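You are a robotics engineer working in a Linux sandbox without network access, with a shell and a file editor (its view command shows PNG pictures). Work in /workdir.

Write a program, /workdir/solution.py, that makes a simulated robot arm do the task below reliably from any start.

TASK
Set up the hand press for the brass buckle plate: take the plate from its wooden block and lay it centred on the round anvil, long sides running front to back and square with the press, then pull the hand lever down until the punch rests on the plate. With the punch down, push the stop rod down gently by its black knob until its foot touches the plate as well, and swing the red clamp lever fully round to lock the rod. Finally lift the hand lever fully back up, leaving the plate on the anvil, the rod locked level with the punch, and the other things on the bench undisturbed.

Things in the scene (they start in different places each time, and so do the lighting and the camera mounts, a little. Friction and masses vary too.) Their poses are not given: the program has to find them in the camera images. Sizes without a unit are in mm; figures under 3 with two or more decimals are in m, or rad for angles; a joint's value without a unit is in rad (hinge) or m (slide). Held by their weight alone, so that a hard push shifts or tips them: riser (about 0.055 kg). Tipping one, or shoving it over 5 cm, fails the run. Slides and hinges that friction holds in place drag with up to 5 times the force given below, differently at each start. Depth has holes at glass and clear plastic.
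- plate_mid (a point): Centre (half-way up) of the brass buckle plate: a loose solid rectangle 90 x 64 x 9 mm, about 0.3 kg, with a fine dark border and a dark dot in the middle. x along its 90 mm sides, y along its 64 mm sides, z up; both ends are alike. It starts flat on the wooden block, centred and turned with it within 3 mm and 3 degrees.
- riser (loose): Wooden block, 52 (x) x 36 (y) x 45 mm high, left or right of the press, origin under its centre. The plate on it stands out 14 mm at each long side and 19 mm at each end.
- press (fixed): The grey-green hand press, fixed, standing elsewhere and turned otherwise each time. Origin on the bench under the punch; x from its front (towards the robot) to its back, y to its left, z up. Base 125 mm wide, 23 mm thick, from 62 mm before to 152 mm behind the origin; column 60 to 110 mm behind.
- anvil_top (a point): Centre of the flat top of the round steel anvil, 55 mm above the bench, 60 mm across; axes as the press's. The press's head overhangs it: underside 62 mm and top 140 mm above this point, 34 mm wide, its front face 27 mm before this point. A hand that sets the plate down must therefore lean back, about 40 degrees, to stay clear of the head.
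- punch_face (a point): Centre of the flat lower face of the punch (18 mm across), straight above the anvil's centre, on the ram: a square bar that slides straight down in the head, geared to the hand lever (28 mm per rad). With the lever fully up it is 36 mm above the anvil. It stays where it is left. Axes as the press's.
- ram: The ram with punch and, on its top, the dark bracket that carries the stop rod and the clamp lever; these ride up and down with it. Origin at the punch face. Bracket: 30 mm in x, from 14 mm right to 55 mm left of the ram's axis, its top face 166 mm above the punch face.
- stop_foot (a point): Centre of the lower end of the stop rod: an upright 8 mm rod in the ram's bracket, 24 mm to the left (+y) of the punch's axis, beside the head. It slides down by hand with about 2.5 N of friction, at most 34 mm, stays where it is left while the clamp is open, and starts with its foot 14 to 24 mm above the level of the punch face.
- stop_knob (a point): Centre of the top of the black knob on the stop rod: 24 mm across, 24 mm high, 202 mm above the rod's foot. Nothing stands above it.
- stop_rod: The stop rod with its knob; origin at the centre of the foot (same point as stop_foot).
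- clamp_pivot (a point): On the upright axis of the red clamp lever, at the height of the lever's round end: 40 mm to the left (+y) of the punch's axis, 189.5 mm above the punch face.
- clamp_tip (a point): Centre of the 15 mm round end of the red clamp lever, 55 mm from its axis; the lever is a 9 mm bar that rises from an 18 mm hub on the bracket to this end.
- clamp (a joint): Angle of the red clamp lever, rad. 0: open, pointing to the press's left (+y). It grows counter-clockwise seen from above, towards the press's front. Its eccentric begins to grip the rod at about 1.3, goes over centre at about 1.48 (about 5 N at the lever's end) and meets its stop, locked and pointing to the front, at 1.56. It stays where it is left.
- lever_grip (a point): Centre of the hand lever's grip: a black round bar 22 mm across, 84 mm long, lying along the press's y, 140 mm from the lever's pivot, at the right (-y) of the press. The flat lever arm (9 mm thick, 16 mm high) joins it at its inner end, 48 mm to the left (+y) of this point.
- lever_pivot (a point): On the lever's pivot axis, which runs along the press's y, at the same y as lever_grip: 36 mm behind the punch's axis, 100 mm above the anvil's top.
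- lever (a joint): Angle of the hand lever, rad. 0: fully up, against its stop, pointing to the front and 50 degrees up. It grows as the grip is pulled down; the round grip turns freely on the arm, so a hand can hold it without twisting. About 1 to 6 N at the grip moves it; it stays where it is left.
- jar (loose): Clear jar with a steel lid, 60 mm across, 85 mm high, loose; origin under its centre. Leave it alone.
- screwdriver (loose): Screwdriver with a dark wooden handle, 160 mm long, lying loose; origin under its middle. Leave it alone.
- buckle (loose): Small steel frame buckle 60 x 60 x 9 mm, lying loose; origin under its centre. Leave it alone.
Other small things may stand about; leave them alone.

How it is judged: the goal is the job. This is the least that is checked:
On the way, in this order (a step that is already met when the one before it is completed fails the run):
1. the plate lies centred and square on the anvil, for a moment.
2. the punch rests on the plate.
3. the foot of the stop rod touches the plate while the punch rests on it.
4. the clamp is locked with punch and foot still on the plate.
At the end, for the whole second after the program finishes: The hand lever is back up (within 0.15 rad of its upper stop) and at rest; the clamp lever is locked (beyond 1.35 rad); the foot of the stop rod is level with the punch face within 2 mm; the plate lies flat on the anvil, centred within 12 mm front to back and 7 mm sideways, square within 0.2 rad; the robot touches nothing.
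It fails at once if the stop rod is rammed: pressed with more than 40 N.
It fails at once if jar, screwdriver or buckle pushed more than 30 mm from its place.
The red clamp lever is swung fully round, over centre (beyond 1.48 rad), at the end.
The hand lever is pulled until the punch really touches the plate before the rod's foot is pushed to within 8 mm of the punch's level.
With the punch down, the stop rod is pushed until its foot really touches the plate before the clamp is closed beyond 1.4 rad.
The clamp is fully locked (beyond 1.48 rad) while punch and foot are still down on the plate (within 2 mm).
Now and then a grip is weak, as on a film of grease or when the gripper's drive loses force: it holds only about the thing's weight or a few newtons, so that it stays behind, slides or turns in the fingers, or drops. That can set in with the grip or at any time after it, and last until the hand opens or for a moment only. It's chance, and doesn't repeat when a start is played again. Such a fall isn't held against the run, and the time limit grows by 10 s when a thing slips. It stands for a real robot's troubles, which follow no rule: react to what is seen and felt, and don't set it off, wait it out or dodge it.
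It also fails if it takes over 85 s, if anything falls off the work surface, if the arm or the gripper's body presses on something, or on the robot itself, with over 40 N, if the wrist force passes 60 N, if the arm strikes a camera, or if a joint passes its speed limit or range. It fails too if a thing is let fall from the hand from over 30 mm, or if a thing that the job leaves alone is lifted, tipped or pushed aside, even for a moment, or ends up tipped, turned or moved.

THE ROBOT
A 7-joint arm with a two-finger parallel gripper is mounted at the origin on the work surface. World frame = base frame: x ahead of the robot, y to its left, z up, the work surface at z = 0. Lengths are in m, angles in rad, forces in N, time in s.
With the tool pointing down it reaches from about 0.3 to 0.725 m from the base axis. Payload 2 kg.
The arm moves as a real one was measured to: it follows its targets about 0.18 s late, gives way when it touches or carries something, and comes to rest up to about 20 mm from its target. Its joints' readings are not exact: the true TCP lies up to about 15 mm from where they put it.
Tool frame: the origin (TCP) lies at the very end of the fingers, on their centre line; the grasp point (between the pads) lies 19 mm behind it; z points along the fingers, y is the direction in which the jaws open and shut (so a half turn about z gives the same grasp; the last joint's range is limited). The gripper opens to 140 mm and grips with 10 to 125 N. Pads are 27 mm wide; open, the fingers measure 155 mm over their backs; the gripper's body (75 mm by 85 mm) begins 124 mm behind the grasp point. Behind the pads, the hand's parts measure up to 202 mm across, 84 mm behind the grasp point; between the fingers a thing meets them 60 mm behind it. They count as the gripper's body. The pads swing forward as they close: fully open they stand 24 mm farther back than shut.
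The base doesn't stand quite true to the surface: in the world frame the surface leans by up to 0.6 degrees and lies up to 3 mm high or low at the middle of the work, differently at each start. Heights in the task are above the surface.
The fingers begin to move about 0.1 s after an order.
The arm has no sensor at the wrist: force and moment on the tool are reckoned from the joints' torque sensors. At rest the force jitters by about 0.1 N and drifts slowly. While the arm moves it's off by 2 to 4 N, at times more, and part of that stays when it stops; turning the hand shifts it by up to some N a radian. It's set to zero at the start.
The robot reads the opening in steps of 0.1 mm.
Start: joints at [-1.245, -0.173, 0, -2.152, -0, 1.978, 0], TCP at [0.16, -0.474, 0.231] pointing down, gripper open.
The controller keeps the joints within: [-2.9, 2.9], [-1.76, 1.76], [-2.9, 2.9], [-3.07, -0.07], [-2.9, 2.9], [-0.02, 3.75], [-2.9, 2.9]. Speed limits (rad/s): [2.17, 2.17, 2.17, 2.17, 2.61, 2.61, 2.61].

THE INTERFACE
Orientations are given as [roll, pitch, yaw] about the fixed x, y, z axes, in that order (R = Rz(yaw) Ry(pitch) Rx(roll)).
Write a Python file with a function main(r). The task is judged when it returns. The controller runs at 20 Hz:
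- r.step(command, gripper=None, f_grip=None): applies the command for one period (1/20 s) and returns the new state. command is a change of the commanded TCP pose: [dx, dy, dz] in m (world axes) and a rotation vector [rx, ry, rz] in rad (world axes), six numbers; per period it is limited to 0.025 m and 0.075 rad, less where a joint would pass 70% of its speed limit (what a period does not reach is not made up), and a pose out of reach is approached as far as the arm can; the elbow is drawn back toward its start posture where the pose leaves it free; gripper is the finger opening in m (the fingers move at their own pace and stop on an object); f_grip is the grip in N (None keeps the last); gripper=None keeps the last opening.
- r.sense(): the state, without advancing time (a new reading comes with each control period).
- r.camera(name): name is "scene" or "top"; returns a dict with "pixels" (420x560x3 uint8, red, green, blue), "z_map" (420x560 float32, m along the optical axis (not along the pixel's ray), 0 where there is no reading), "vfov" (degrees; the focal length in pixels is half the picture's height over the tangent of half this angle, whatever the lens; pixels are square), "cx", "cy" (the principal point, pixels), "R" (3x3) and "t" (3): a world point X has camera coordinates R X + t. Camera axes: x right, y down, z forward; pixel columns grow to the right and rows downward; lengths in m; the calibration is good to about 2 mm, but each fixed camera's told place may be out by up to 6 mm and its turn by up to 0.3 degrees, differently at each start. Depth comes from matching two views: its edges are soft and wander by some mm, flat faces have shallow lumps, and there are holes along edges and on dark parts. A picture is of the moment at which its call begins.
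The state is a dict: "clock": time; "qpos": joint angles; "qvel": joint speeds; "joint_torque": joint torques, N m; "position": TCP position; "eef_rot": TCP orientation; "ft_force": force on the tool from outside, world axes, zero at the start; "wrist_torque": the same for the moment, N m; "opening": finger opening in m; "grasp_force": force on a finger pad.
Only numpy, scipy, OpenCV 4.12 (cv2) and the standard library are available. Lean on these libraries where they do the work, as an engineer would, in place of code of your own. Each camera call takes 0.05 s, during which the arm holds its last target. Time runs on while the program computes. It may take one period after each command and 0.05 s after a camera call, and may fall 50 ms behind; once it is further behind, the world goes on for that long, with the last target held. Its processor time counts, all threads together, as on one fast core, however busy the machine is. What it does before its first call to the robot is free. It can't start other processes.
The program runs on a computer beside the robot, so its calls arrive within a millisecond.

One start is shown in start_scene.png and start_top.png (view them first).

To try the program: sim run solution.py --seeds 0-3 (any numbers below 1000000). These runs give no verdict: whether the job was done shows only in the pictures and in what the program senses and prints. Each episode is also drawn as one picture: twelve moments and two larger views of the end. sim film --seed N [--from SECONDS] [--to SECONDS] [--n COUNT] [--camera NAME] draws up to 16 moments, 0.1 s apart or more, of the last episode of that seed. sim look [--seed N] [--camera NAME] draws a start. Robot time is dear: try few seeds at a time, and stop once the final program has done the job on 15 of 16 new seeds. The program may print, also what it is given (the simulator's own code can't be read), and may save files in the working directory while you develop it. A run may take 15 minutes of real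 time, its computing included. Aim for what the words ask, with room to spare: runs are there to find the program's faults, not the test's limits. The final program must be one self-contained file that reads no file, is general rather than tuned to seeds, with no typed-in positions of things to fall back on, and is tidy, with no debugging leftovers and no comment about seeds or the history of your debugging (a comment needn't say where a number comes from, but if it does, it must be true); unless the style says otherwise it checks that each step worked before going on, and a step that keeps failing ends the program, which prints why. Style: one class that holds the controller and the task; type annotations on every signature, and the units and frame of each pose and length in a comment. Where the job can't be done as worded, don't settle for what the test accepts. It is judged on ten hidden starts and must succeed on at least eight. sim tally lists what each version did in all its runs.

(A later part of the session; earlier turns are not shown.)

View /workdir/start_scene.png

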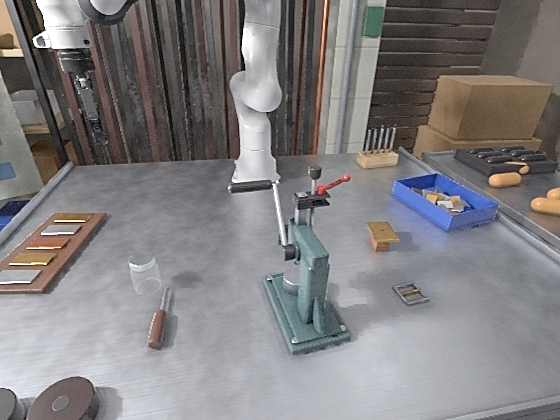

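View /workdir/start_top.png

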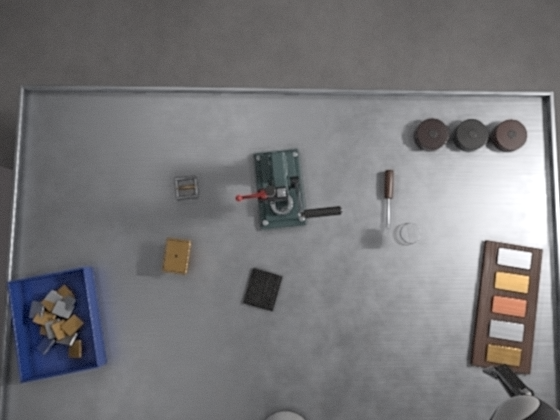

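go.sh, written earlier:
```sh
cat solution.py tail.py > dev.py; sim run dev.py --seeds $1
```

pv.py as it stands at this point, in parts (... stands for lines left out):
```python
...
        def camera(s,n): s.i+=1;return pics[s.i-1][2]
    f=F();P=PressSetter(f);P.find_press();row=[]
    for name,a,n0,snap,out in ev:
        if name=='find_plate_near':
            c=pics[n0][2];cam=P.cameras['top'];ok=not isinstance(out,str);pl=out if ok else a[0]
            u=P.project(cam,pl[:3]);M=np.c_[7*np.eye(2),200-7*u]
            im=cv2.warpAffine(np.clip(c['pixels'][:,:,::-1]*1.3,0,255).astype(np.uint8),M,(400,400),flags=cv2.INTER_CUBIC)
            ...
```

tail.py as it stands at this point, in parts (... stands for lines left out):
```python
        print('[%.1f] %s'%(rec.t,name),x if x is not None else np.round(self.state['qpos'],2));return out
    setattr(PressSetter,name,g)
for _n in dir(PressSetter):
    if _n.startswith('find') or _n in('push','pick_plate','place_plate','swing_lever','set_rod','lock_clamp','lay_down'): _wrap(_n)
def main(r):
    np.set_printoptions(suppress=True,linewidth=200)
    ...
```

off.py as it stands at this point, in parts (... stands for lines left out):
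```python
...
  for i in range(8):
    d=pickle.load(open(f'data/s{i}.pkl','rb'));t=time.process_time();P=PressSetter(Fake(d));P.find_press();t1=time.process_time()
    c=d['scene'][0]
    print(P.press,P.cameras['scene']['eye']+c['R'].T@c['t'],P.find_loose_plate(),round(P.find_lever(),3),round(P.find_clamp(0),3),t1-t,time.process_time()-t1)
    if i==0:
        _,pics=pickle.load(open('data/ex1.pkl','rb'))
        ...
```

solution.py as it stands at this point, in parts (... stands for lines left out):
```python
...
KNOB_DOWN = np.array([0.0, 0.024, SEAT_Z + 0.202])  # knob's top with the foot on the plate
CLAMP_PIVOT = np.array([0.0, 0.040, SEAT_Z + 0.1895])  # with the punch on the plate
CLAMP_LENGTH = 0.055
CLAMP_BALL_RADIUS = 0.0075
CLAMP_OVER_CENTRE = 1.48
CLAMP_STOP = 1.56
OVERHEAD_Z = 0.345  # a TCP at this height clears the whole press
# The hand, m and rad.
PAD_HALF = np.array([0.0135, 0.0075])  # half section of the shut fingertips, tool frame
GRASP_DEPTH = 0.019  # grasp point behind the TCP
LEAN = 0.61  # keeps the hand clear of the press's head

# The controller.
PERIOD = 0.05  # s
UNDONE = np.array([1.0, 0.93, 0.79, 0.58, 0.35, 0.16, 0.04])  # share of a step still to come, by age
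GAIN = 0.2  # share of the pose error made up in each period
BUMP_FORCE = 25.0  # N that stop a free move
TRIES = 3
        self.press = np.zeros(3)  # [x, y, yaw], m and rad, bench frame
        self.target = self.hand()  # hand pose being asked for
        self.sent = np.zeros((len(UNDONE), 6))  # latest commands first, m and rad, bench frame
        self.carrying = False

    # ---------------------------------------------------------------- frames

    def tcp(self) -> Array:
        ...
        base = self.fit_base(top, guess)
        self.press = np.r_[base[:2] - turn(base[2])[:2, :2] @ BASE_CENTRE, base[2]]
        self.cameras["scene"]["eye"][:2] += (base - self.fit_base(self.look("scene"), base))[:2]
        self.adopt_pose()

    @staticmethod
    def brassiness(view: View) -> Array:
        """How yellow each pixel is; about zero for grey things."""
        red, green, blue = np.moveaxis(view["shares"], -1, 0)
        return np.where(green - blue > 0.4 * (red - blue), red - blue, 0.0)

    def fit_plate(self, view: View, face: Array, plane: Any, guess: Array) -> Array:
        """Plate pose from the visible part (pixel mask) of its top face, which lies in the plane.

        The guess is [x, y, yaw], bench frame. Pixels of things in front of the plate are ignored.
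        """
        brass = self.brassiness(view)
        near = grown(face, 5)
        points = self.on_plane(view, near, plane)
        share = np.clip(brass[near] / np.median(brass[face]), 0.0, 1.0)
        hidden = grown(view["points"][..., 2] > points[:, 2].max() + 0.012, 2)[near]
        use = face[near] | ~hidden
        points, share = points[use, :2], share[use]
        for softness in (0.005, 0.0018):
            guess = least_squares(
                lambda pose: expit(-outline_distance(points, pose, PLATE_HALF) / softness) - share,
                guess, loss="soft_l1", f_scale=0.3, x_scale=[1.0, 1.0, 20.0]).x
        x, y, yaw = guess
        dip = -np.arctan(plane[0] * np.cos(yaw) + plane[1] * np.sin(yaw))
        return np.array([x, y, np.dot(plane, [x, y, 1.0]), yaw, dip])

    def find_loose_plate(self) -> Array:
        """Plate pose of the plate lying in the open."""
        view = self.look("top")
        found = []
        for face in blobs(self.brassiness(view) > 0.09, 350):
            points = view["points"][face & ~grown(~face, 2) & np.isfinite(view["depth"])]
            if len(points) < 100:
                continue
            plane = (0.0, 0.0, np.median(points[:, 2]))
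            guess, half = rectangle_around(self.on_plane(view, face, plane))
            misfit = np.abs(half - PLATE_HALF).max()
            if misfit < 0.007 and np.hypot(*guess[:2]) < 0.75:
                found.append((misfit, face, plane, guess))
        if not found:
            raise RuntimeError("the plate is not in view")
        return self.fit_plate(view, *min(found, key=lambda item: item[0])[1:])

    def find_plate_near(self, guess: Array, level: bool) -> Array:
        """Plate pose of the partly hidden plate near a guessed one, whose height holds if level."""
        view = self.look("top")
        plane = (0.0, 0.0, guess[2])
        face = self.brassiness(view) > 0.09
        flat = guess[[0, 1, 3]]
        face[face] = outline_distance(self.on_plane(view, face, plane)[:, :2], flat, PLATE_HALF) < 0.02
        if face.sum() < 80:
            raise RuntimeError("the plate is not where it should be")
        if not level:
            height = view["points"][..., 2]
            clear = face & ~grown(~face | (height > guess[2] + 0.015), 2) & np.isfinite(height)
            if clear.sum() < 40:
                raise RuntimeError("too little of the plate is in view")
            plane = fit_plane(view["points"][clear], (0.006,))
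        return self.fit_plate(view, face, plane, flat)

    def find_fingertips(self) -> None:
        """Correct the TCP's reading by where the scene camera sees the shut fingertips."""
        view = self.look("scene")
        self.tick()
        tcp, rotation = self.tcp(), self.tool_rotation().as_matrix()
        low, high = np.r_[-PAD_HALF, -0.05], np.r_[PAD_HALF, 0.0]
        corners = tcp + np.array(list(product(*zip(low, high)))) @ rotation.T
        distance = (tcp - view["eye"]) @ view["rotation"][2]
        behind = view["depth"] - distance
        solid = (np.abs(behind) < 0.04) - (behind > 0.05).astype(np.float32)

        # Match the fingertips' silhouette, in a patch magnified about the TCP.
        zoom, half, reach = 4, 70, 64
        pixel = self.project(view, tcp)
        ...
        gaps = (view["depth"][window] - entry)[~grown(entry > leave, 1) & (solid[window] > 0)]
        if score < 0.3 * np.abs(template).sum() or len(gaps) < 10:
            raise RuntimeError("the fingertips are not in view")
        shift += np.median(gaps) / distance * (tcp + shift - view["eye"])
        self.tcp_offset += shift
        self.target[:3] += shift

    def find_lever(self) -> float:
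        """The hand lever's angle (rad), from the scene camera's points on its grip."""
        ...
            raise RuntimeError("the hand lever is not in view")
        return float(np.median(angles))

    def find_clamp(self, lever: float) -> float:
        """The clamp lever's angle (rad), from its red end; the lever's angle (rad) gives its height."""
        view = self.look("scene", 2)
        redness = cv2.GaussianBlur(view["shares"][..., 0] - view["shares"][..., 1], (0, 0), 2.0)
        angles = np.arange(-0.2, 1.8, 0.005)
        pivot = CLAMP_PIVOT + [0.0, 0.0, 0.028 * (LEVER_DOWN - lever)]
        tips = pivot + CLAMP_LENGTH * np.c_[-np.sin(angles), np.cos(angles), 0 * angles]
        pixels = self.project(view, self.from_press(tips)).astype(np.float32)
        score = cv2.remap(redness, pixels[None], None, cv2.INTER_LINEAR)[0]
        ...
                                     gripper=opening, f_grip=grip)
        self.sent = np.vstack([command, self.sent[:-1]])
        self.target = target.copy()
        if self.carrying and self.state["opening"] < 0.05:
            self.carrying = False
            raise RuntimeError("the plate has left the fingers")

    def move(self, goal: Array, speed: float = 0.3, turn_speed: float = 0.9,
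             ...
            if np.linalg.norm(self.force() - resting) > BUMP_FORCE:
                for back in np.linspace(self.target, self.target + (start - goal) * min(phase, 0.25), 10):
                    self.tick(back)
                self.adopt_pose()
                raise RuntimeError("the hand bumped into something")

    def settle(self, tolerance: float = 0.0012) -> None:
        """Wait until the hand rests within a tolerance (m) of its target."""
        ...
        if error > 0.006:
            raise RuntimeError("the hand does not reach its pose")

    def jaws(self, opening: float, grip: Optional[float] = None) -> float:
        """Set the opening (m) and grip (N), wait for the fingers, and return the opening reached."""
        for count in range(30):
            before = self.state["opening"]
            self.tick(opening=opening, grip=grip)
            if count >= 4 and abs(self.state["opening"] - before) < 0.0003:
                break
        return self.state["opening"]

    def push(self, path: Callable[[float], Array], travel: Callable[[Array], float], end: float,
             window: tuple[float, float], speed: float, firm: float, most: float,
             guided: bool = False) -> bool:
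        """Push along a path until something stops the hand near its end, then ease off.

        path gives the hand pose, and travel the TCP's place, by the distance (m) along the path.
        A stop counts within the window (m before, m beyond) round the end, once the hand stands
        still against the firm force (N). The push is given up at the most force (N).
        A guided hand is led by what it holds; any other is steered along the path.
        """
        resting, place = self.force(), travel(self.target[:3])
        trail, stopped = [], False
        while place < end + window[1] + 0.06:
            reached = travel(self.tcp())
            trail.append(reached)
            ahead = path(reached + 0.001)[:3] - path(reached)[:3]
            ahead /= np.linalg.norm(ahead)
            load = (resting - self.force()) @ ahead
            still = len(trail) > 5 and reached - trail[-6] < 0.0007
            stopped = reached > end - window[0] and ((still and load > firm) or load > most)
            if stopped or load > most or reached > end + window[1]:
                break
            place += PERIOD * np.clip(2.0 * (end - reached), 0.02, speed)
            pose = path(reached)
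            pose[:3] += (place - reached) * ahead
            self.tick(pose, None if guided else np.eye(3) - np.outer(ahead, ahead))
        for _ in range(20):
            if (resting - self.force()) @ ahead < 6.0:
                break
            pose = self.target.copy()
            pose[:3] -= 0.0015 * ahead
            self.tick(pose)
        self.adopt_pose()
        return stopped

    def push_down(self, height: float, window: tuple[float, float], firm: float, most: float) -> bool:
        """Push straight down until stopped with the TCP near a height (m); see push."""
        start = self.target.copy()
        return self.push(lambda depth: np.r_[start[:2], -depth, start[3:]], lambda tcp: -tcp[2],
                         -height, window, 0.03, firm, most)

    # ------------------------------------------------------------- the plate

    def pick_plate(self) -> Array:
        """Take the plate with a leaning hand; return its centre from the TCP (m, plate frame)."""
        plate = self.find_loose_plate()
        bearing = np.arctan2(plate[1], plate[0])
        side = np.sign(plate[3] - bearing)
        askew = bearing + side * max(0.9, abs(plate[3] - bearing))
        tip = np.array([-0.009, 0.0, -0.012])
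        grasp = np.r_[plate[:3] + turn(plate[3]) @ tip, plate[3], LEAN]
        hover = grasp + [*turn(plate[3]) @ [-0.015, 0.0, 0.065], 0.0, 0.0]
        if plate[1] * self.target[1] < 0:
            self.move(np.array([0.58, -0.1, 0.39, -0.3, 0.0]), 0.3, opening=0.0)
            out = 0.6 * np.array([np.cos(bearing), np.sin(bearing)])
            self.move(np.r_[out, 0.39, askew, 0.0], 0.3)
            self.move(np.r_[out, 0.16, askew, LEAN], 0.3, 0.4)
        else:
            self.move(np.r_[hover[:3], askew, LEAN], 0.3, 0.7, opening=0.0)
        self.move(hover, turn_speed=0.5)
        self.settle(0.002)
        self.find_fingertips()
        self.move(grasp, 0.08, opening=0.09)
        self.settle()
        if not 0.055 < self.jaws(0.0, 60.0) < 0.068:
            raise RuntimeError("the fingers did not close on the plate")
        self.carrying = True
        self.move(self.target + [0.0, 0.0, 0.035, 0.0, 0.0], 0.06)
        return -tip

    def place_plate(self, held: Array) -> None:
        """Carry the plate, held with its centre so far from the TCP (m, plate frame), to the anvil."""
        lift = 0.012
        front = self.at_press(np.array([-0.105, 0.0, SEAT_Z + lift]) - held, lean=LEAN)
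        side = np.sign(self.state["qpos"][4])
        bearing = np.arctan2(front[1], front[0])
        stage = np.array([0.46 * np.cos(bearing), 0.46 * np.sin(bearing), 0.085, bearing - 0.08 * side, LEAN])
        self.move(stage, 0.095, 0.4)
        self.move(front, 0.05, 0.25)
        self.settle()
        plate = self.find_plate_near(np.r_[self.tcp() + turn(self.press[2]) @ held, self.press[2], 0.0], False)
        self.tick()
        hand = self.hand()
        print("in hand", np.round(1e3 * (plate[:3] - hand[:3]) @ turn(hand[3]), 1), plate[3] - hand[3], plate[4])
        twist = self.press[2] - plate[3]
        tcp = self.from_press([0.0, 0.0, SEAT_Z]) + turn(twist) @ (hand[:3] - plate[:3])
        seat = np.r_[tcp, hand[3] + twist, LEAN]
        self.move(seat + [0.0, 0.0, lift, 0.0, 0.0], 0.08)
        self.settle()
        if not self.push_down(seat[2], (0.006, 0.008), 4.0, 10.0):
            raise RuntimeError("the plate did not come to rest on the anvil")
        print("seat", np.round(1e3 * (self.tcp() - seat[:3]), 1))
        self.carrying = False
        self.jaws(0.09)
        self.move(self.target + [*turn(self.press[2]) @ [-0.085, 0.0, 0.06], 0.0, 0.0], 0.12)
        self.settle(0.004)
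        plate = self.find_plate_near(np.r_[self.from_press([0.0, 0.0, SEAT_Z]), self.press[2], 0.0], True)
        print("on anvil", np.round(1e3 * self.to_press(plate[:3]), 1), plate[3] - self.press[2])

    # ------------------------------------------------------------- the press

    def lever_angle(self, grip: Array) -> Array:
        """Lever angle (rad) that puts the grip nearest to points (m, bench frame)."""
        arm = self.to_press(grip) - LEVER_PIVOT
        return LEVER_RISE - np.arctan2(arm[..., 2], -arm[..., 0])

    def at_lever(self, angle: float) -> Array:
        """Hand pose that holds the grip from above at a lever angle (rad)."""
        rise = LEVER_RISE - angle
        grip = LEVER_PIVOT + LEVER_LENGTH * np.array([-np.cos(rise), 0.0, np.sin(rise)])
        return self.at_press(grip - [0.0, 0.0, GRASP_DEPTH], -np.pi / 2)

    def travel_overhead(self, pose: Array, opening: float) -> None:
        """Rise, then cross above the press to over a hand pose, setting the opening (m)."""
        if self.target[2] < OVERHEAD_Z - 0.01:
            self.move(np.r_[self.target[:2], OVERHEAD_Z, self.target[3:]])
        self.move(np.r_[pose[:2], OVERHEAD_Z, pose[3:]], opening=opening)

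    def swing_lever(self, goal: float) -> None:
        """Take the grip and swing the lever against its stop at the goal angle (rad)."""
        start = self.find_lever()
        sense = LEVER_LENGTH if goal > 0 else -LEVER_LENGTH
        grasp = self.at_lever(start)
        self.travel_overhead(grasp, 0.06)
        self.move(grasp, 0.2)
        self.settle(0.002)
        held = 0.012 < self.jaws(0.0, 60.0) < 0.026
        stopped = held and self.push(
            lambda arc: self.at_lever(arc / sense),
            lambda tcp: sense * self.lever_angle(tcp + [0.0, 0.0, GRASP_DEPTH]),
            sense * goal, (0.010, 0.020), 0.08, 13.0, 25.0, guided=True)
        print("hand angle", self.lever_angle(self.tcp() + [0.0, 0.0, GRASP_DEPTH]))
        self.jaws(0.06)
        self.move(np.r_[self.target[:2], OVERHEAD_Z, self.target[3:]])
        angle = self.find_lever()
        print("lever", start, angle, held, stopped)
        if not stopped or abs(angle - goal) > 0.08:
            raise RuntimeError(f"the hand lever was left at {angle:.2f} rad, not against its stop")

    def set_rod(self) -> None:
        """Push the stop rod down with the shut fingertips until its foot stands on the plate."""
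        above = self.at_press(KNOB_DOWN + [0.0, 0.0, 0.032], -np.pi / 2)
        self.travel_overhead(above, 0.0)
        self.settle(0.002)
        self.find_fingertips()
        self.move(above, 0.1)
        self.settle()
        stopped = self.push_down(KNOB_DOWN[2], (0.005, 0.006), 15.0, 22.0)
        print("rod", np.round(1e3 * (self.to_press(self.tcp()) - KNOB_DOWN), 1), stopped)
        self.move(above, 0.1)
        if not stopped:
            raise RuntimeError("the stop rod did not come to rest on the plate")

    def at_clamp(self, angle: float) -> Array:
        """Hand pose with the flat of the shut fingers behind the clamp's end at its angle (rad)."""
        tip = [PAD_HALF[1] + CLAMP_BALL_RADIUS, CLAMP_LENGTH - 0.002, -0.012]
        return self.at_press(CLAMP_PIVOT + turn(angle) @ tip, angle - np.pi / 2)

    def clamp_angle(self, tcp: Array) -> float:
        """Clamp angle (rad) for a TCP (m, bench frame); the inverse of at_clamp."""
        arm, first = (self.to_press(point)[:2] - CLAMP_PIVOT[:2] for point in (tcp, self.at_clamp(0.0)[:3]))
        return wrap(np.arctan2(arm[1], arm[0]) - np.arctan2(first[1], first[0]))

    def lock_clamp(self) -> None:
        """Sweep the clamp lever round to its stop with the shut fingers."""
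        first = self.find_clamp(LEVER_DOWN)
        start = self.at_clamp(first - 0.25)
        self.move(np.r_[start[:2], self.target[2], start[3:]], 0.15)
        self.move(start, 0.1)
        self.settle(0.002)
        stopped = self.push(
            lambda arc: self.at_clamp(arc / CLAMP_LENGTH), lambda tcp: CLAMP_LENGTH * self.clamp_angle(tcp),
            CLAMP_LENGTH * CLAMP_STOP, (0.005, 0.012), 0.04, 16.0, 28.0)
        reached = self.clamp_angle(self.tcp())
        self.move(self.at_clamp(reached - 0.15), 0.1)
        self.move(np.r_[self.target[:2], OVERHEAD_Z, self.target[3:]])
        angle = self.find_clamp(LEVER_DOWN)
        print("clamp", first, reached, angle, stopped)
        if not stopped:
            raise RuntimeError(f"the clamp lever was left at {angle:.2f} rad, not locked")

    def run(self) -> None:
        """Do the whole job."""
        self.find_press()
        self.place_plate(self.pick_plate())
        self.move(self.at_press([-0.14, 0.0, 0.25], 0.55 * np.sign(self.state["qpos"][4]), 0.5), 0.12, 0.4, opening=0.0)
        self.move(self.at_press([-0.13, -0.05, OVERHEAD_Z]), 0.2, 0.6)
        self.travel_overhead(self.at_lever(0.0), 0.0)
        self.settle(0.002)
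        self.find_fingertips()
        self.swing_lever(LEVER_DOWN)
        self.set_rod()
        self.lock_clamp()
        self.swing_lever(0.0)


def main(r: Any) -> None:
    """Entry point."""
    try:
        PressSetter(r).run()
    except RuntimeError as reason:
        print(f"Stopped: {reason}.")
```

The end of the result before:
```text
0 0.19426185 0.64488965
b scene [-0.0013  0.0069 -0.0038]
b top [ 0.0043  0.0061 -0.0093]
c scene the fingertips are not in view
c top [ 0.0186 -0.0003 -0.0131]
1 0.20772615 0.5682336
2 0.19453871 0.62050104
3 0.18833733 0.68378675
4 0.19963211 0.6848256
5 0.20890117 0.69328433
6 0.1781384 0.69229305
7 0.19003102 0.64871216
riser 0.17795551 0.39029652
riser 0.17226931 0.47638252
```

```bash
cd /workdir; python3 - <<'E'
s=open('solution.py').read()
def rep(a,b):
    global s
    assert s.count(a)==1,(s.count(a),a); s=s.replace(a,b)
def between(a,b,new):
    global s
    i=s.index(a);j=s.index(b,i) if b else len(s);s=s[:i]+new+s[j:]
rep("        self.carrying = False\n\n    # ---------------------------------------------------------------- frames",
'''        self.least_opening = -1.0  # m; jaws that shut further than this have lost their load
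        self.plate: Optional[Array] = None  # plate pose when last seen or felt
        self.brass_hue = 0.4  # least (green - blue) / (red - blue) of brass; wood has less
        self.obstacles = np.zeros((0, 2))  # [x, y] of all that stands on the bench, m, bench frame

    # ---------------------------------------------------------------- frames''')
rep('''        self.adopt_pose()

    @staticmethod
    def brassiness(view: View) -> Array:''','''        height = cv2.medianBlur(np.nan_to_num(top["points"][..., 2], nan=1.0).astype(np.float32), 5)
        self.obstacles = self.on_plane(top, height > 0.004, (0.0, 0.0, 0.0))[::4, :2]
        self.adopt_pose()

    def brassiness(self, view: View) -> Array:''')
rep("green - blue > 0.4 * (red - blue)","green - blue > self.brass_hue * (red - blue)")
between("    def fit_plate","    def find_fingertips",'''    def fit_plate(self, view: View, face: Array, plane: Any, guess: Array) -> Array:
        """Plate pose from the visible part (pixel mask) of its top face, which lies in the plane.

        The guess is [x, y, yaw], bench frame. Pixels of things in front of the plate are ignored,
        except along the visible stretches of its outline.
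        """
        brass = self.brassiness(view)
        near = grown(face, 5)
        points = self.on_plane(view, near, plane)
        share = np.clip(brass[near] / np.median(brass[face]), 0.0, 1.0)
        hidden = grown(view["points"][..., 2] > points[:, 2].max() + 0.012, 2)[near]
        for softness in (0.005, 0.0018):
            rim = grown(face, 2)[near] & (outline_distance(points[:, :2], guess, PLATE_HALF) > -0.002)
            use = face[near] | rim | ~hidden
            guess = least_squares(
                lambda pose: expit(-outline_distance(points[use, :2], pose, PLATE_HALF) / softness) - share[use],
                guess, loss="soft_l1", f_scale=0.3, x_scale=[1.0, 1.0, 20.0]).x
        x, y, yaw = guess
        dip = -np.arctan(plane[0] * np.cos(yaw) + plane[1] * np.sin(yaw))
        self.plate = np.array([x, y, np.dot(plane, [x, y, 1.0]), yaw, dip])
        return self.plate

    def find_new_plate(self) -> Array:
        """Plate pose of the one brass thing of the plate's size within reach; learns its hue."""
        view = self.look("top")
        found = []
        for face in blobs(self.brassiness(view) > 0.09, 350):
            heights = view["points"][face & ~grown(~face, 2) & np.isfinite(view["depth"]), 2]
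            if len(heights) < 100:
                continue
            plane = (0.0, 0.0, np.median(heights))
            guess, half = rectangle_around(self.on_plane(view, face, plane))
            misfit = np.abs(half - PLATE_HALF).max()
            if misfit < 0.008 and np.hypot(*guess[:2]) < 0.75:
                found.append((misfit, face, plane, guess))
        if not found:
            raise RuntimeError("the plate is not in view")
        _, face, plane, guess = min(found, key=lambda item: item[0])
        red, green, blue = np.median(view["shares"][face], axis=0)
        self.brass_hue = (green - blue) / (red - blue) - 0.13
        return self.fit_plate(view, face, plane, guess)

    def find_plate(self, radius: float) -> Array:
        """Plate pose of the plate, held or lying, within a radius (m) of where it was last."""
        view, last = self.look("top"), self.plate
        for face in blobs(self.brassiness(view) > 0.09, 100):
            seen = self.on_plane(view, face, (0.0, 0.0, last[2]))
            if np.linalg.norm(seen.mean(axis=0) - last[:3]) < radius:
                break
        else:
            raise RuntimeError("the plate is not where it should be")
        seen = self.to_press(self.on_plane(view, face, (0.0, 0.0, SEAT_Z)))
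        if -0.068 < seen[:, 0].min() < -0.02 and abs(seen[:, 1].mean()) < 0.03:
            # Under the press's head the depth is of no use, but the anvil's height is known.
            return self.fit_plate(view, face, (0.0, 0.0, SEAT_Z), self.press)
        height = view["points"][..., 2]
        clear = face & ~grown(~face, 2) & (height < last[2] + 0.03)
        if clear.sum() < 60:
            raise RuntimeError("too little of the plate is in view")
        plane = fit_plane(view["points"][clear], (0.008, 0.004))
        guess, half = rectangle_around(self.on_plane(view, face, plane))
        if half[0] < 0.038:
            guess[2] = last[3]
        return self.fit_plate(view, face, plane, guess)

''')
between("        if self.carrying and","    def jaws",'''        if self.state["opening"] < self.least_opening:
            self.least_opening = -1.0
            raise RuntimeError("the load has slipped out of the fingers")

    def move(self, goal: Array, speed: float = 0.3, turn_speed: float = 0.9,
             opening: Optional[float] = None) -> None:
        """Move straight to a hand pose at a mean speed (m/s, rad/s), backing off from a bump."""
        start, resting = self.target.copy(), self.force()
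        way = goal[:3] - start[:3]
        length = np.linalg.norm(way)
        duration = max(length / speed, np.sqrt(6 * length / ACCELERATION),
                       np.linalg.norm(goal[3:] - start[3:]) / turn_speed, PERIOD)
        across = np.eye(3) - np.outer(way, way) / max(length, 0.01) ** 2
        phase, passed = 0.0, []
        while phase < 1.0:
            # Near the end of joint 5's range, leave the elbow time to swing out and relieve it.
            pace = np.clip((2.8 - abs(self.state["qpos"][4])) / 0.4, 0.25, 1.0)
            phase = min(phase + pace * PERIOD / duration, 1.0)
            passed.append(self.target)
            self.tick(start + (goal - start) * phase ** 2 * (3 - 2 * phase), across, opening)
            if np.linalg.norm(self.force() - resting) > BUMP_FORCE:
                for pose in passed[:-12:-1]:
                    self.tick(pose)
                raise RuntimeError("the hand bumped into something")

    def settle(self, tolerance: float) -> None:
        """Wait until the hand rests within a tolerance (m) of its target."""
        calm = 0
        for count in range(50):
            before = self.tcp()
            self.tick(steer=np.eye(3) * (count > 2))
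            error = np.linalg.norm(self.tcp() - self.target[:3])
            twist = (hand_rotation(self.target) * self.tool_rotation().inv()).magnitude()
            still = np.linalg.norm(self.tcp() - before) < 0.0005
            calm = calm + 1 if error < tolerance and twist < 6 * tolerance and still else 0
            if calm == 2:
                return
        if error > tolerance + 0.004:
            raise RuntimeError("the hand does not reach its pose")

''')
between("    def jaws","def main",'''    def jaws(self, opening: float, grip: Optional[float] = None) -> float:
        """Set the opening (m) and grip (N), wait for the fingers, and return the opening reached."""
        self.least_opening = -1.0
        for count in range(30):
            before = self.state["opening"]
            self.tick(opening=opening, grip=grip)
            if count >= 3 and abs(self.state["opening"] - before) < 0.0003:
                break
        return self.state["opening"]

    def grip(self, width: float, thing: str) -> None:
        """Close on a thing of that width (m), and watch from then on that it stays in the jaws."""
        if not width - 0.011 < self.jaws(0.0, GRIP_FORCE) < width + 0.006:
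            raise RuntimeError(f"the fingers did not close on the {thing}")
        self.least_opening = width - 0.015

    def push(self, path: Callable[[float], tuple[Array, Array]], travel: Callable[[Array], float],
             end: float, window: tuple[float, float], speeds: tuple[float, float],
             forces: tuple[float, float], guided: bool = False) -> bool:
        """Push along a path until something stops the hand near its end; return whether it did.

        For a distance (m) along the path, path gives the hand pose and the direction of the push
        (bench frame); travel gives that distance for a TCP. The hand slows from the first speed
        (m/s) to the second towards the end. A stop counts within the window (m before, m beyond)
        round the end, once the hand stands still against the first force (N); the second is never
        exceeded for long. A guided hand is led by what it holds; any other is steered along the
        path. Afterwards the arm is relaxed.
        """
        resting, place = self.force(), travel(self.target[:3])
        trail = []
        while True:
            reached = travel(self.tcp())
            pose, ahead = path(reached)
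            load = (resting - self.force()) @ ahead
            trail.append(reached)
            still = len(trail) > 4 and reached - trail[-5] < 0.0006
            spent = load > forces[1] or place - reached > 0.065
            stopped = reached > end - window[0] and ((still and load > forces[0]) or spent)
            if stopped or spent or reached > end + window[1]:
                break
            place += PERIOD * np.clip(2.5 * (end - reached), speeds[1], speeds[0])
            pose[:3] += (place - reached) * ahead
            self.tick(pose, None if guided else np.eye(3) - np.outer(ahead, ahead))
        while (self.target[:3] - self.tcp()) @ ahead > 0.005:
            self.tick(self.target - np.r_[0.004 * ahead, 0.0, 0.0])
        return stopped

    def push_down(self, height: float, window: tuple[float, float], speeds: tuple[float, float],
                  forces: tuple[float, float]) -> bool:
        """Push straight down until stopped with the TCP near a height (m); see push."""
        start = self.target.copy()
        return self.push(lambda depth: (np.r_[start[:2], -depth, start[3:]], np.array([0.0, 0.0, -1.0])),
                         lambda tcp: -tcp[2], -height, window, speeds, forces)

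    def shifted(self, shift: Any) -> Array:
        """The target hand pose, shifted (m) along its own heading, to its left and up."""
        return self.target + [*turn(self.target[3]) @ shift, 0.0, 0.0]

    def insist(self, step: Callable[[], None], recover: Callable[[], None]) -> None:
        """Do a step, recovering and trying again if it fails; give up if it keeps failing."""
        for tries_left in reversed(range(TRIES)):
            try:
                return step()
            except RuntimeError as reason:
                if not tries_left:
                    raise
                print(f"Trying again: {reason}.")
                recover()

    # ------------------------------------------------------------- the plate

    def reach_plate(self) -> None:
        """Bring the leaning hand from its start to over the plate, and see where it really is.

        The wrist is near a singularity when the hand leans towards the robot's base, so the hand
        leans while turned well aside, and only then turns to the plate.
        """
        plate = self.find_new_plate()
        bearing = np.arctan2(plate[1], plate[0])
        askew = bearing + np.copysign(max(0.9, abs(plate[3] - bearing)), -bearing)
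        hover = np.r_[plate[:3] + turn(plate[3]) @ [-0.025, 0.0, 0.055], plate[3], LEAN]
        if plate[1] * self.target[1] < 0:
            # Cross with the arm stretched out, which keeps the elbow upright.
            out = 0.6 * np.array([np.cos(bearing), np.sin(bearing)])
            self.move(np.array([0.58, -0.1, OVERHEAD_Z + 0.04, askew, 0.0]), opening=0.0)
            self.move(np.r_[out, OVERHEAD_Z + 0.04, askew, 0.0])
            self.move(np.r_[out, 0.16, askew, LEAN], turn_speed=0.45)
        else:
            self.move(np.r_[hover[:3], askew, LEAN], turn_speed=0.7, opening=0.0)
        self.move(hover, turn_speed=0.5)
        self.settle(0.008)
        self.find_fingertips()

    def pick_plate(self) -> Array:
        """Grip and lift the plate; return its top's centre from the TCP (m, plate frame)."""
        plate = self.plate
        yaw = self.target[3] + wrap(plate[3] - self.target[3], np.pi)
        dip = plate[4] * np.cos(yaw - plate[3]) if abs(plate[4]) > 0.12 else 0.0
        lean = np.clip(LEAN - dip, 0.35, 0.8)
        on_bench = plate[2] < 0.022
        on_anvil = np.linalg.norm(self.to_press(plate[:3])[:2]) < 0.03
        held = np.array([0.0 if on_bench else 0.02 if on_anvil else 0.009, 0.0, 0.005 if on_bench else 0.012])
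        grasp = np.r_[plate[:3] - turn(yaw) @ held, yaw, lean]
        near = grasp + [*turn(yaw) @ [-0.05 if on_anvil else -0.01, 0.0, 0.035], 0.0, 0.0]
        if np.linalg.norm(self.target - near) > 0.04:
            self.move(near, 0.15, 0.4, opening=0.092)
        if on_bench:
            # The pads reach only the plate's edge, so feel for the bench and close along it.
            self.move(grasp + [0.0, 0.0, 0.016, 0.0, 0.0], 0.1, opening=0.092)
            self.settle(0.004)
            if not self.push_down(grasp[2] - 0.004, (0.012, 0.012), (0.03, 0.025), (3.0, 8.0)):
                raise RuntimeError("the fingers did not find the bench beside the plate")
        else:
            self.move(grasp, 0.07, opening=0.092)
            self.settle(0.003)
        self.grip(2 * PLATE_HALF[1], "plate")
        self.move(self.shifted([0.0, 0.0, 0.010 if on_anvil else 0.06 if on_bench else 0.035]), 0.07)
        return held

    def carry_plate(self, held: Array) -> None:
        """Bring the plate, held as pick_plate returned, before the anvil."""
        front = self.at_press(np.array([-0.105, 0.0, SEAT_Z + LIFT]) - held, lean=LEAN)
        if np.linalg.norm(front[:2] - self.target[:2]) > 0.13:
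            # A slow pass close to the base swings the elbow out, away from the wrist's singularity.
            bearing = np.arctan2(front[1], front[0])
            yaw = bearing - np.copysign(0.08, self.state["qpos"][4])
            self.move(np.array([0.46 * np.cos(bearing), 0.46 * np.sin(bearing), 0.085, yaw, LEAN]), 0.095, 0.4)
        self.move(front, 0.06, 0.25)
        self.settle(0.008)

    def seat_plate(self, held: Array) -> None:
        """See how the plate lies in the hand, set it on the anvil, let go and check it."""
        self.plate = np.r_[self.tcp() + turn(self.press[2]) @ held, self.press[2], 0.0]
        plate = self.find_plate(0.05)
        self.tick()
        hand = self.hand()
        seen = (plate[:3] - hand[:3]) @ turn(hand[3])
        dip = plate[4] if abs(plate[4]) > 0.08 else 0.0
        if not -0.1 < dip < 0.22 or np.linalg.norm((seen - held)[::2]) > 0.018:
            raise RuntimeError("the plate has shifted in the fingers")
        # The jaws centre the plate, so what it seems to lie off to the side is the TCP's error.
        self.correct_tcp(turn(hand[3])[:, 1] * seen[1])
        levelled = Rotation.from_euler("y", -dip).apply(seen * [1.0, 0.0, 1.0])
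        seat = self.at_press([0.0, 0.0, SEAT_Z] - levelled, hand[3] - plate[3], LEAN + dip)
        if dip:
            self.move(np.r_[self.target[:2], seat[2] + LIFT, seat[3:]], 0.06, 0.3)
        self.move(seat + [0.0, 0.0, LIFT, 0.0, 0.0], 0.08)
        self.settle(0.0025)
        if not self.push_down(seat[2], (0.005, 0.008), (0.018, 0.018), (3.0, 8.0)):
            raise RuntimeError("the plate did not come to rest on the anvil")
        self.jaws(0.09)
        self.plate = np.r_[self.from_press([0.0, 0.0, SEAT_Z]), self.press[2], 0.0]
        self.move(self.shifted([-0.085, 0.0, 0.06]), 0.12)
        plate = self.find_plate(0.05)
        error = np.r_[self.to_press(plate[:3]) - [0.0, 0.0, SEAT_Z], wrap(plate[3] - self.press[2], np.pi)]
        if np.any(np.abs(error) > [0.008, 0.005, 0.002, 0.12]):
            raise RuntimeError("the plate does not lie centred and square on the anvil")

    def load_plate(self) -> None:
        """Move the plate from where it was last seen to the anvil."""
        held = self.pick_plate()
        self.carry_plate(held)
        self.seat_plate(held)

    def lay_down(self) -> None:
        """Lay a badly held plate on the nearest clear piece of bench."""
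        side = np.sign(self.state["qpos"][4])
        spots = np.array([[radius * np.cos(bearing), radius * np.sin(bearing)] for radius, bearing in product(
            np.arange(0.44, 0.53, 0.02), -side * np.arange(0.0, 0.6, 0.04))])
        room = np.linalg.norm(spots[:, None] - self.obstacles, axis=-1).min(axis=1)
        cost = np.linalg.norm(spots - self.target[:2], axis=1) + 10 * np.maximum(0.09 - room, 0.0)
        spot = np.r_[spots[cost.argmin()], 0.02, self.target[3], LEAN]
        # Drawing back on the way down lays a hanging plate flat, as it turns in a light grip.
        self.move(spot + [*turn(spot[3]) @ [0.03, 0.0, 0.06], 0.0, 0.0], 0.12)
        self.tick(grip=10.0)
        self.move(spot + [*turn(spot[3]) @ [-0.02, 0.0, 0.0], 0.0, 0.0], 0.06)
        self.push_down(0.005, (0.02, 0.01), (0.03, 0.025), (4.0, 10.0))

    def recover_plate(self) -> None:
        """Get the hand free and out of the way, and find the plate again."""
        self.adopt_pose()
        place = self.to_press(self.tcp())
        if place[0] > -0.09 and abs(place[1]) < 0.06:
            self.move(self.at_press([-0.115, 0.0, max(place[2], SEAT_Z)], lean=LEAN), 0.08)
        if self.least_opening > 0:
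            try:
                self.lay_down()
            except RuntimeError as reason:
                print(f"While laying the plate down: {reason}.")
                self.adopt_pose()
        self.plate = np.r_[self.tcp()[:2], SEAT_Z, self.target[3], 0.0]
        self.jaws(0.092)
        self.move(self.shifted([-0.03, 0.0, max(0.11 - self.target[2], 0.0)]), 0.12)
        self.settle(0.015)
        self.find_plate(0.2)

    # ------------------------------------------------------------- the press

    def stand_hand_up(self) -> None:
        """Take the leaning hand up from the anvil, turned aside to spare the wrist, and upright."""
        aside = np.copysign(0.55, self.state["qpos"][4])
        self.move(self.at_press([-0.14, 0.0, 0.25], aside, 0.5), 0.12, 0.4, opening=0.0)
        self.move(self.at_press([-0.13, -0.05, OVERHEAD_Z]), 0.2, 0.65)

    def rise(self) -> None:
        """Go straight up, clear of the press."""
        self.move(np.r_[self.target[:2], max(self.target[2], OVERHEAD_Z), self.target[3:]])

    def cross_to(self, pose: Array, opening: float) -> None:
        """Cross above the press to over a hand pose, setting the opening (m)."""
        self.move(np.r_[pose[:2], OVERHEAD_Z, pose[3:]], turn_speed=0.95, opening=opening)

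    def sight_over(self, pose: Array) -> None:
        """Stop over a hand pose with the fingers shut, and see where they really are."""
        self.cross_to(pose, 0.0)
        self.settle(0.015)
        self.find_fingertips()

    def back_off(self) -> None:
        """Let go of whatever is held and go up."""
        self.adopt_pose()
        if self.state["opening"] > 0.005 or self.least_opening > 0:
            self.jaws(LEVER_OPENING)
        self.rise()

    def lever_angle(self, grip: Array) -> Array:
        """Lever angles (rad) that put the grip nearest to points (m, bench frame)."""
        arm = self.to_press(grip) - LEVER_PIVOT
        return LEVER_RISE - np.arctan2(arm[..., 2], -arm[..., 0])

    def at_lever(self, angle: float) -> Array:
        """Hand pose that holds the grip from above at a lever angle (rad)."""
        rise = LEVER_RISE - angle
        grip = LEVER_PIVOT + LEVER_LENGTH * np.array([-np.cos(rise), 0.0, np.sin(rise)])
        return self.at_press(grip - [0.0, 0.0, GRASP_DEPTH], -np.pi / 2)

    def swing_lever(self, goal: float) -> None:
        """Take the grip and swing the lever until it stops at the goal angle (rad)."""
        sense = 1.0 if goal > 0 else -1.0

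        def path(arc: float) -> tuple[Array, Array]:
            angle = sense * arc / LEVER_LENGTH
            downwards = [-np.sin(LEVER_RISE - angle), 0.0, -np.cos(LEVER_RISE - angle)]
            return self.at_lever(angle), sense * turn(self.press[2]) @ downwards

        def travel(tcp: Array) -> float:
            return sense * LEVER_LENGTH * self.lever_angle(tcp + [0.0, 0.0, GRASP_DEPTH])

        grasp = self.at_lever(self.find_lever())
        self.cross_to(grasp, LEVER_OPENING)
        self.move(grasp, 0.2)
        self.settle(0.004)
        self.grip(2 * GRIP_RADIUS, "lever's grip")
        stopped = self.push(path, travel, sense * LEVER_LENGTH * goal, (0.010, 0.020),
                            (0.09, 0.03), (11.0, 24.0), guided=True)
        self.jaws(LEVER_OPENING)
        self.rise()
        angle = self.find_lever()
        if not stopped or abs(angle - goal) > 0.06:
            raise RuntimeError(f"the hand lever was left at {angle:.2f} rad, not against its stop")

    def set_rod(self) -> None:
        """Push the stop rod down with the shut fingertips until its foot stands on the plate."""
        above = self.at_press(KNOB_DOWN + [0.0, 0.0, 0.034], -np.pi / 2)
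        self.sight_over(above)
        self.move(above, 0.1)
        self.settle(0.004)
        stopped = self.push_down(KNOB_DOWN[2], (0.005, 0.006), (0.035, 0.03), (12.0, 22.0))
        self.move(above, 0.1)
        if not stopped:
            raise RuntimeError("the stop rod did not come to rest on the plate")

    def at_clamp(self, angle: float) -> Array:
        """Hand pose with the flat of the shut fingers behind the clamp's end at its angle (rad)."""
        return self.at_press(CLAMP_PIVOT + turn(angle) @ CLAMP_TOUCH, angle - np.pi / 2)

    def lock_clamp(self) -> None:
        """Sweep the clamp lever round to its stop with the shut fingers."""

        def path(arc: float) -> tuple[Array, Array]:
            angle = arc / CLAMP_LENGTH
            return self.at_clamp(angle), -turn(self.press[2] + angle)[:, 0]

        def travel(tcp: Array) -> float:
            x, y, _ = self.to_press(tcp) - CLAMP_PIVOT
            return CLAMP_LENGTH * (np.arctan2(-x, y) + np.arctan2(*CLAMP_TOUCH[:2]))

        start = self.at_clamp(self.find_clamp() - 0.25)
        self.move(np.r_[start[:2], self.target[2], start[3:]], 0.15, opening=0.0)
        self.move(start, 0.1)
        self.settle(0.004)
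        stopped = self.push(path, travel, CLAMP_LENGTH * CLAMP_STOP, (0.004, 0.008), (0.045, 0.035), (8.0, 20.0))
        self.move(self.shifted([0.0, 0.012, 0.0]), 0.1)
        self.rise()
        angle = self.find_clamp()
        if not stopped or angle < CLAMP_OVER_CENTRE:
            raise RuntimeError(f"the clamp lever was left at {angle:.2f} rad, not locked")

    def run(self) -> None:
        """Do the whole job."""
        self.find_press()
        self.reach_plate()
        self.insist(self.load_plate, self.recover_plate)
        self.stand_hand_up()
        self.insist(lambda: self.sight_over(self.at_lever(0.0)), self.back_off)
        self.insist(lambda: self.swing_lever(LEVER_DOWN), self.back_off)
        self.insist(self.set_rod, self.back_off)
        self.insist(self.lock_clamp, self.back_off)
        self.insist(lambda: self.swing_lever(0.0), self.back_off)
        self.settle(0.015)


''')
rep('''        shift += np.median(gaps) / distance * (tcp + shift - view["eye"])
        self.tcp_offset += shift
        self.target[:3] += shift
''','''        self.correct_tcp(shift + np.median(gaps) / distance * (tcp + shift - view["eye"]))

    def correct_tcp(self, shift: Array) -> None:
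        """Note that the TCP really lies so far (m, bench frame) from where it was thought to be."""
        self.tcp_offset += shift
        self.target = self.target + [*shift, 0.0, 0.0]
''')
rep('''def find_clamp(self, lever: float) -> float:
        """The clamp lever's angle (rad), from its red end; the lever's angle (rad) gives its height."""''','''def find_clamp(self) -> float:
        """The clamp lever's angle (rad) while the punch is down, from its red end."""''')
rep("        pivot = CLAMP_PIVOT + [0.0, 0.0, 0.028 * (LEVER_DOWN - lever)]\n        tips = pivot +","        tips = CLAMP_PIVOT +")
rep("CLAMP_BALL_RADIUS = 0.0075\n","CLAMP_TOUCH = np.array([0.015, 0.052, -0.012])  # from the pivot to a TCP touching the open clamp's end\n")
rep("LEAN = 0.61  # keeps the hand clear of the press's head\n","""LEAN = 0.61  # keeps the hand clear of the press's head
LIFT = 0.010  # the plate passes this high over the anvil
LEVER_OPENING = 0.06  # jaws' opening round the lever's grip
GRIP_FORCE = 60.0  # N
""")
rep("GAIN = 0.2 ","ACCELERATION = 1.0  # m/s^2\nGAIN = 0.25 ")
open('solution.py','w').write(s)
t=open('tail.py').read()
t=t.replace("name=='find_plate_near'","name=='find_plate'").replace("'place_plate'","'seat_plate','recover_plate'")
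open('tail.py','w').write(t)
E
sed -i "s/find_plate_near/find_plate/; s/pl=out if ok else a\[0\]/pl=out if ok else np.r_[snap['state']['position'],0,0]/" pv.py; sed -i 's/find_loose_plate/find_new_plate/; s/find_clamp(0)/find_lever()/' off.py; python3 off.py; bash go.sh 1-4
```

```text
[ 0.6237 -0.0257 -0.2138] [ 0.0049  0.0092 -0.0044] [ 0.5146 -0.2877  0.0515  0.1854 -0.    ] -0.007 -0.008 0.7528402779999999 0.6642525470000002
[-0.0013  0.0069 -0.0038] [ 0.4749 -0.2664  0.1548]
[0.6069 0.0626 0.214 ] [-0.0103  0.0135  0.008 ] [ 0.509  -0.3202  0.0529 -0.0911 -0.    ] -0.004 -0.003 0.3868213149999997 0.684160426
[ 0.605  -0.0253 -0.1742] [0.01   0.0021 0.0049] [ 0.4969 -0.3025  0.0546 -0.2901 -0.    ] -0.005 -0.005 0.653514082 0.662570712
[ 0.5886 -0.0345  0.0433] [ 0.0056 -0.0026 -0.0016] [ 0.5301 -0.3255  0.0526 -0.2779 -0.    ] -0.003 -0.002 0.6920564150000006 0.6321604809999997
[ 0.6357  0.0062 -0.1919] [-0.0016  0.0043 -0.002 ] [ 0.5382 -0.2998  0.0538 -0.1956 -0.    ] -0.011 -0.012 0.7744534849999996 0.597245762
[ 0.6296  0.0372 -0.1056] [-0.0024  0.0062 -0.0014] [ 0.478   0.2889  0.0537 -0.3335 -0.    ] -0.018 -0.018 0.5852687309999993 0.4511853339999998
[ 0.6127 -0.0195 -0.0491] [-0.006   0.0016  0.0001] [ 0.5588  0.3002  0.0537 -0.17   -0.    ] -0.005 -0.005 0.6826842459999991 0.4574372269999998
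[ 0.6197  0.048  -0.1287] [ 0.0061  0.0002 -0.0022] [ 0.5354 -0.3095  0.0529  0.2662 -0.    ] -0.013 -0.012 0.72962302 0.5163631840000011
seed 1: ran (53.63 s, 0.08 s of it while the program computed)
  peaks (forces smoothed over 0.04 s; joint_speed as a share of its limit): {'wrist_N': 16.0, 'joint_speed': 0.59}
  printed:
    [0.0] find_press [0.607 0.063 0.216]
    [0.0] find_new_plate [ 0.509 -0.32   0.054 -0.091 -0.   ]
    [4.5] find_fingertips [-10.8  11.8 -10.5]
    [7.3] pick_plate [0.009 0.    0.012]
    [12.9] find_plate (array([-104.9,   -0.9,   75.6]), array([ 8.1, -3. , 14.4]), -0.011, 0.014)
    [17.7] push (np.True_, 'off-end mm -1.9')
    [18.9] find_plate (array([ 1.8, -2.7, 64. ]), array([ 72.1,  -1.6, -37.4]), -0.0, -0.0)
    [18.9] seat_plate [ 0.21 -0.13  0.01 -2.66  1.36  3.14 -1.36]
    [23.7] find_fingertips [-9.7 11.6 -5.4]
    [23.7] find_lever -0.004
    [29.4] push (np.True_, 'off-end mm 1.9')
    [30.9] find_lever 0.953
    [30.9] swing_lever [-0.11 -0.08  0.   -1.78  0.    1.7   1.25]
    [32.8] find_fingertips [-10.7  11.  -10.5]
    [36.3] push (np.True_, 'off-end mm 2.0')
    [36.8] set_rod [ 0.09  0.19  0.03 -1.55  0.    1.75  1.48]
    [36.8] find_clamp 0.167
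    [41.8] push (np.True_, 'off-end mm 0.3')
    [42.9] find_clamp 1.501
    [42.9] lock_clamp [ 0.17 -0.    0.01 -1.68  0.01  1.68 -0.04]
    [42.9] find_lever 0.95
    [50.4] push (np.True_, 'off-end mm 1.4')
    [51.6] find_lever -0.002
    [51.6] swing_lever [-0.06  0.08 -0.02 -1.56  0.    1.65  1.27]
    qmin [-1.25 -0.55 -0.18 -2.8  -0.01  1.56 -1.93] qmax [ 0.21  0.28  0.82 -1.32  1.93  3.21  1.66]
    file 607_63
seed 2: ran (51.16 s, 0.06 s of it while the program computed)
  peaks (forces smoothed over 0.04 s; joint_speed as a share of its limit): {'wrist_N': 17.97, 'joint_speed': 0.59}
  printed:
    [0.0] find_press [ 0.605 -0.025 -0.173]
    [0.0] find_new_plate [ 0.497 -0.303  0.054 -0.29  -0.   ]
    [4.7] find_fingertips [ 0.6  4.4 -8.3]
    [7.4] pick_plate [0.009 0.    0.012]
    [12.4] find_plate (array([-101. ,   -4.7,   77.8]), array([12.9, -4.9, 14.7]), 0.017, -0.002)
    [15.6] push (np.True_, 'off-end mm 0.7')
    [16.8] find_plate (array([ 0.6, -2.2, 64. ]), array([ 83.8, -11.2, -31.2]), -0.01, -0.0)
    [16.8] seat_plate [-1.14 -0.82  1.44 -2.72  1.73  2.68 -0.94]
    [21.7] find_fingertips [ 1.4  5.3 -5.4]
    [21.7] find_lever -0.005
    [27.0] push (np.True_, 'off-end mm -0.2')
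    [28.6] find_lever 0.964
    [28.6] swing_lever [-0.25 -0.23  0.04 -1.95  0.01  1.73  1.53]
    [30.5] find_fingertips [ 0.3  4.6 -5.3]
    [33.9] push (np.True_, 'off-end mm -2.1')
    [34.4] set_rod [-0.05  0.14  0.04 -1.63  0.01  1.79  1.73]
    [34.4] find_clamp 0.151
    [39.4] push (np.True_, 'off-end mm -1.3')
    [40.5] find_clamp 1.503
    [40.5] lock_clamp [ 0.05 -0.01  0.02 -1.71  0.01  1.71  0.27]
    [40.5] find_lever 0.966
    [48.0] push (np.True_, 'off-end mm 0.2')
    [49.1] find_lever -0.004
    [49.1] swing_lever [-0.18 -0.07 -0.02 -1.77  0.01  1.71  1.54]
    qmin [-1.57 -0.87 -0.26 -2.82 -0.01  1.6  -2.02] qmax [ 0.06  0.28  1.77 -1.43  2.06  3.17  1.93]
    file 605_-25
seed 3: ran (52.35 s)
  peaks (forces smoothed over 0.04 s; joint_speed as a share of its limit): {'wrist_N': 18.03, 'joint_speed': 0.6}
  printed:
    [0.0] find_press [ 0.589 -0.034  0.045]
    [0.0] find_new_plate [ 0.53  -0.326  0.052 -0.278 -0.   ]
    [4.8] find_fingertips [-5.1  0.2  1.1]
    [7.5] pick_plate [0.009 0.    0.012]
    [12.4] find_plate (array([-101.3,   -2.5,   73.3]), array([12.2, -3.7, 12. ]), -0.007, 0.001)
    [16.6] push (np.True_, 'off-end mm 1.8')
    [17.8] find_plate (array([ 0.2, -1.3, 64. ]), array([ 85.9,  -7.9, -34.6]), -0.033, -0.0)
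    [17.8] seat_plate [-1.14 -0.69  1.25 -2.78  1.79  2.58 -1.42]
    [22.6] find_fingertips [-4.1  5.5  2.3]
    [22.6] find_lever -0.002
    [28.1] push (np.True_, 'off-end mm -0.2')
    [29.6] find_lever 0.967
    [29.6] swing_lever [-0.3  -0.2   0.04 -1.92  0.    1.75  1.26]
    [31.6] find_fingertips [-5.   2.9  0.9]
    [35.0] push (np.True_, 'off-end mm -1.1')
    [35.5] set_rod [-0.06  0.07  0.04 -1.72 -0.01  1.83  1.51]
    [35.5] find_clamp 0.149
    [41.0] push (np.True_, 'off-end mm -0.3')
    [42.0] find_clamp 1.524
    [42.0] lock_clamp [ 0.06 -0.11 -0.01 -1.83 -0.    1.74  0.  ]
    [42.0] find_lever 0.965
    [49.1] push (np.True_, 'off-end mm -0.3')
    [50.3] find_lever -0.005
    [50.3] swing_lever [-0.22 -0.05 -0.01 -1.75 -0.    1.72  1.3 ]
    qmin [-1.67 -0.76 -0.16 -2.82 -0.01  1.64 -2.04] qmax [ 0.06  0.21  1.76 -1.53  2.24  3.18  1.72]
    file 589_-34
seed 4: ran (54.6 s)
  peaks (forces smoothed over 0.04 s; joint_speed as a share of its limit): {'wrist_N': 15.19, 'joint_speed': 0.58}
  printed:
    [0.0] find_press [ 0.635  0.006 -0.187]
    [0.0] find_new_plate [ 0.538 -0.3    0.054 -0.196 -0.   ]
    [4.8] find_fingertips [-7.2  6.6 -7.9]
    [7.5] pick_plate [0.009 0.    0.012]
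    [13.2] find_plate (array([-99.5,  -6.7,  68.7]), array([13.2, -5.1,  5.2]), -0.009, 0.131)
    [16.4] push (np.True_, 'off-end mm 2.5')
    [17.6] find_plate (array([ 0.4, -0.2, 64. ]), array([ 81. ,  -8.3, -40.4]), -0.053, -0.0)
    [17.6] seat_plate [-1.19 -0.99  1.58 -2.64  1.97  2.67 -0.98]
    [22.6] find_fingertips [-5.8  9.  -7.4]
    [22.6] find_lever -0.009
    [28.2] push (np.True_, 'off-end mm 1.2')
    [29.8] find_lever 0.962
    [29.8] swing_lever [-0.18 -0.12  0.04 -1.8   0.    1.7   1.62]
    [32.6] find_fingertips [-5.3  9.3 -9.9]
    [36.1] push (np.True_, 'off-end mm 1.6')
    [36.6] set_rod [ 0.01  0.28  0.03 -1.42 -0.01  1.71  1.79]
    [36.6] find_clamp 0.199
    [42.9] push (np.True_, 'off-end mm -1.3')
    [44.0] find_clamp 1.542
    [44.0] lock_clamp [ 0.09  0.16  0.04 -1.46 -0.01  1.62  0.32]
    [44.0] find_lever 0.961
    [51.4] push (np.True_, 'off-end mm 2.5')
    [52.5] find_lever -0.011
    [52.5] swing_lever [-0.11  0.05 -0.02 -1.59  0.    1.65  1.63]
    qmin [-1.54 -1.08 -0.16 -2.82 -0.04  1.49 -1.84] qmax [ 0.11  0.46  1.8  -1.13  2.17  3.21  1.93]
    file 635_6
seed 1 drawn, picture: /workdir/pics/film_17_1.png
seed 2 drawn, picture: /workdir/pics/film_17_2.png
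seed 3 drawn, picture: /workdir/pics/film_17_3.png
seed 4 drawn, picture: /workdir/pics/film_17_4.png
4 run
```

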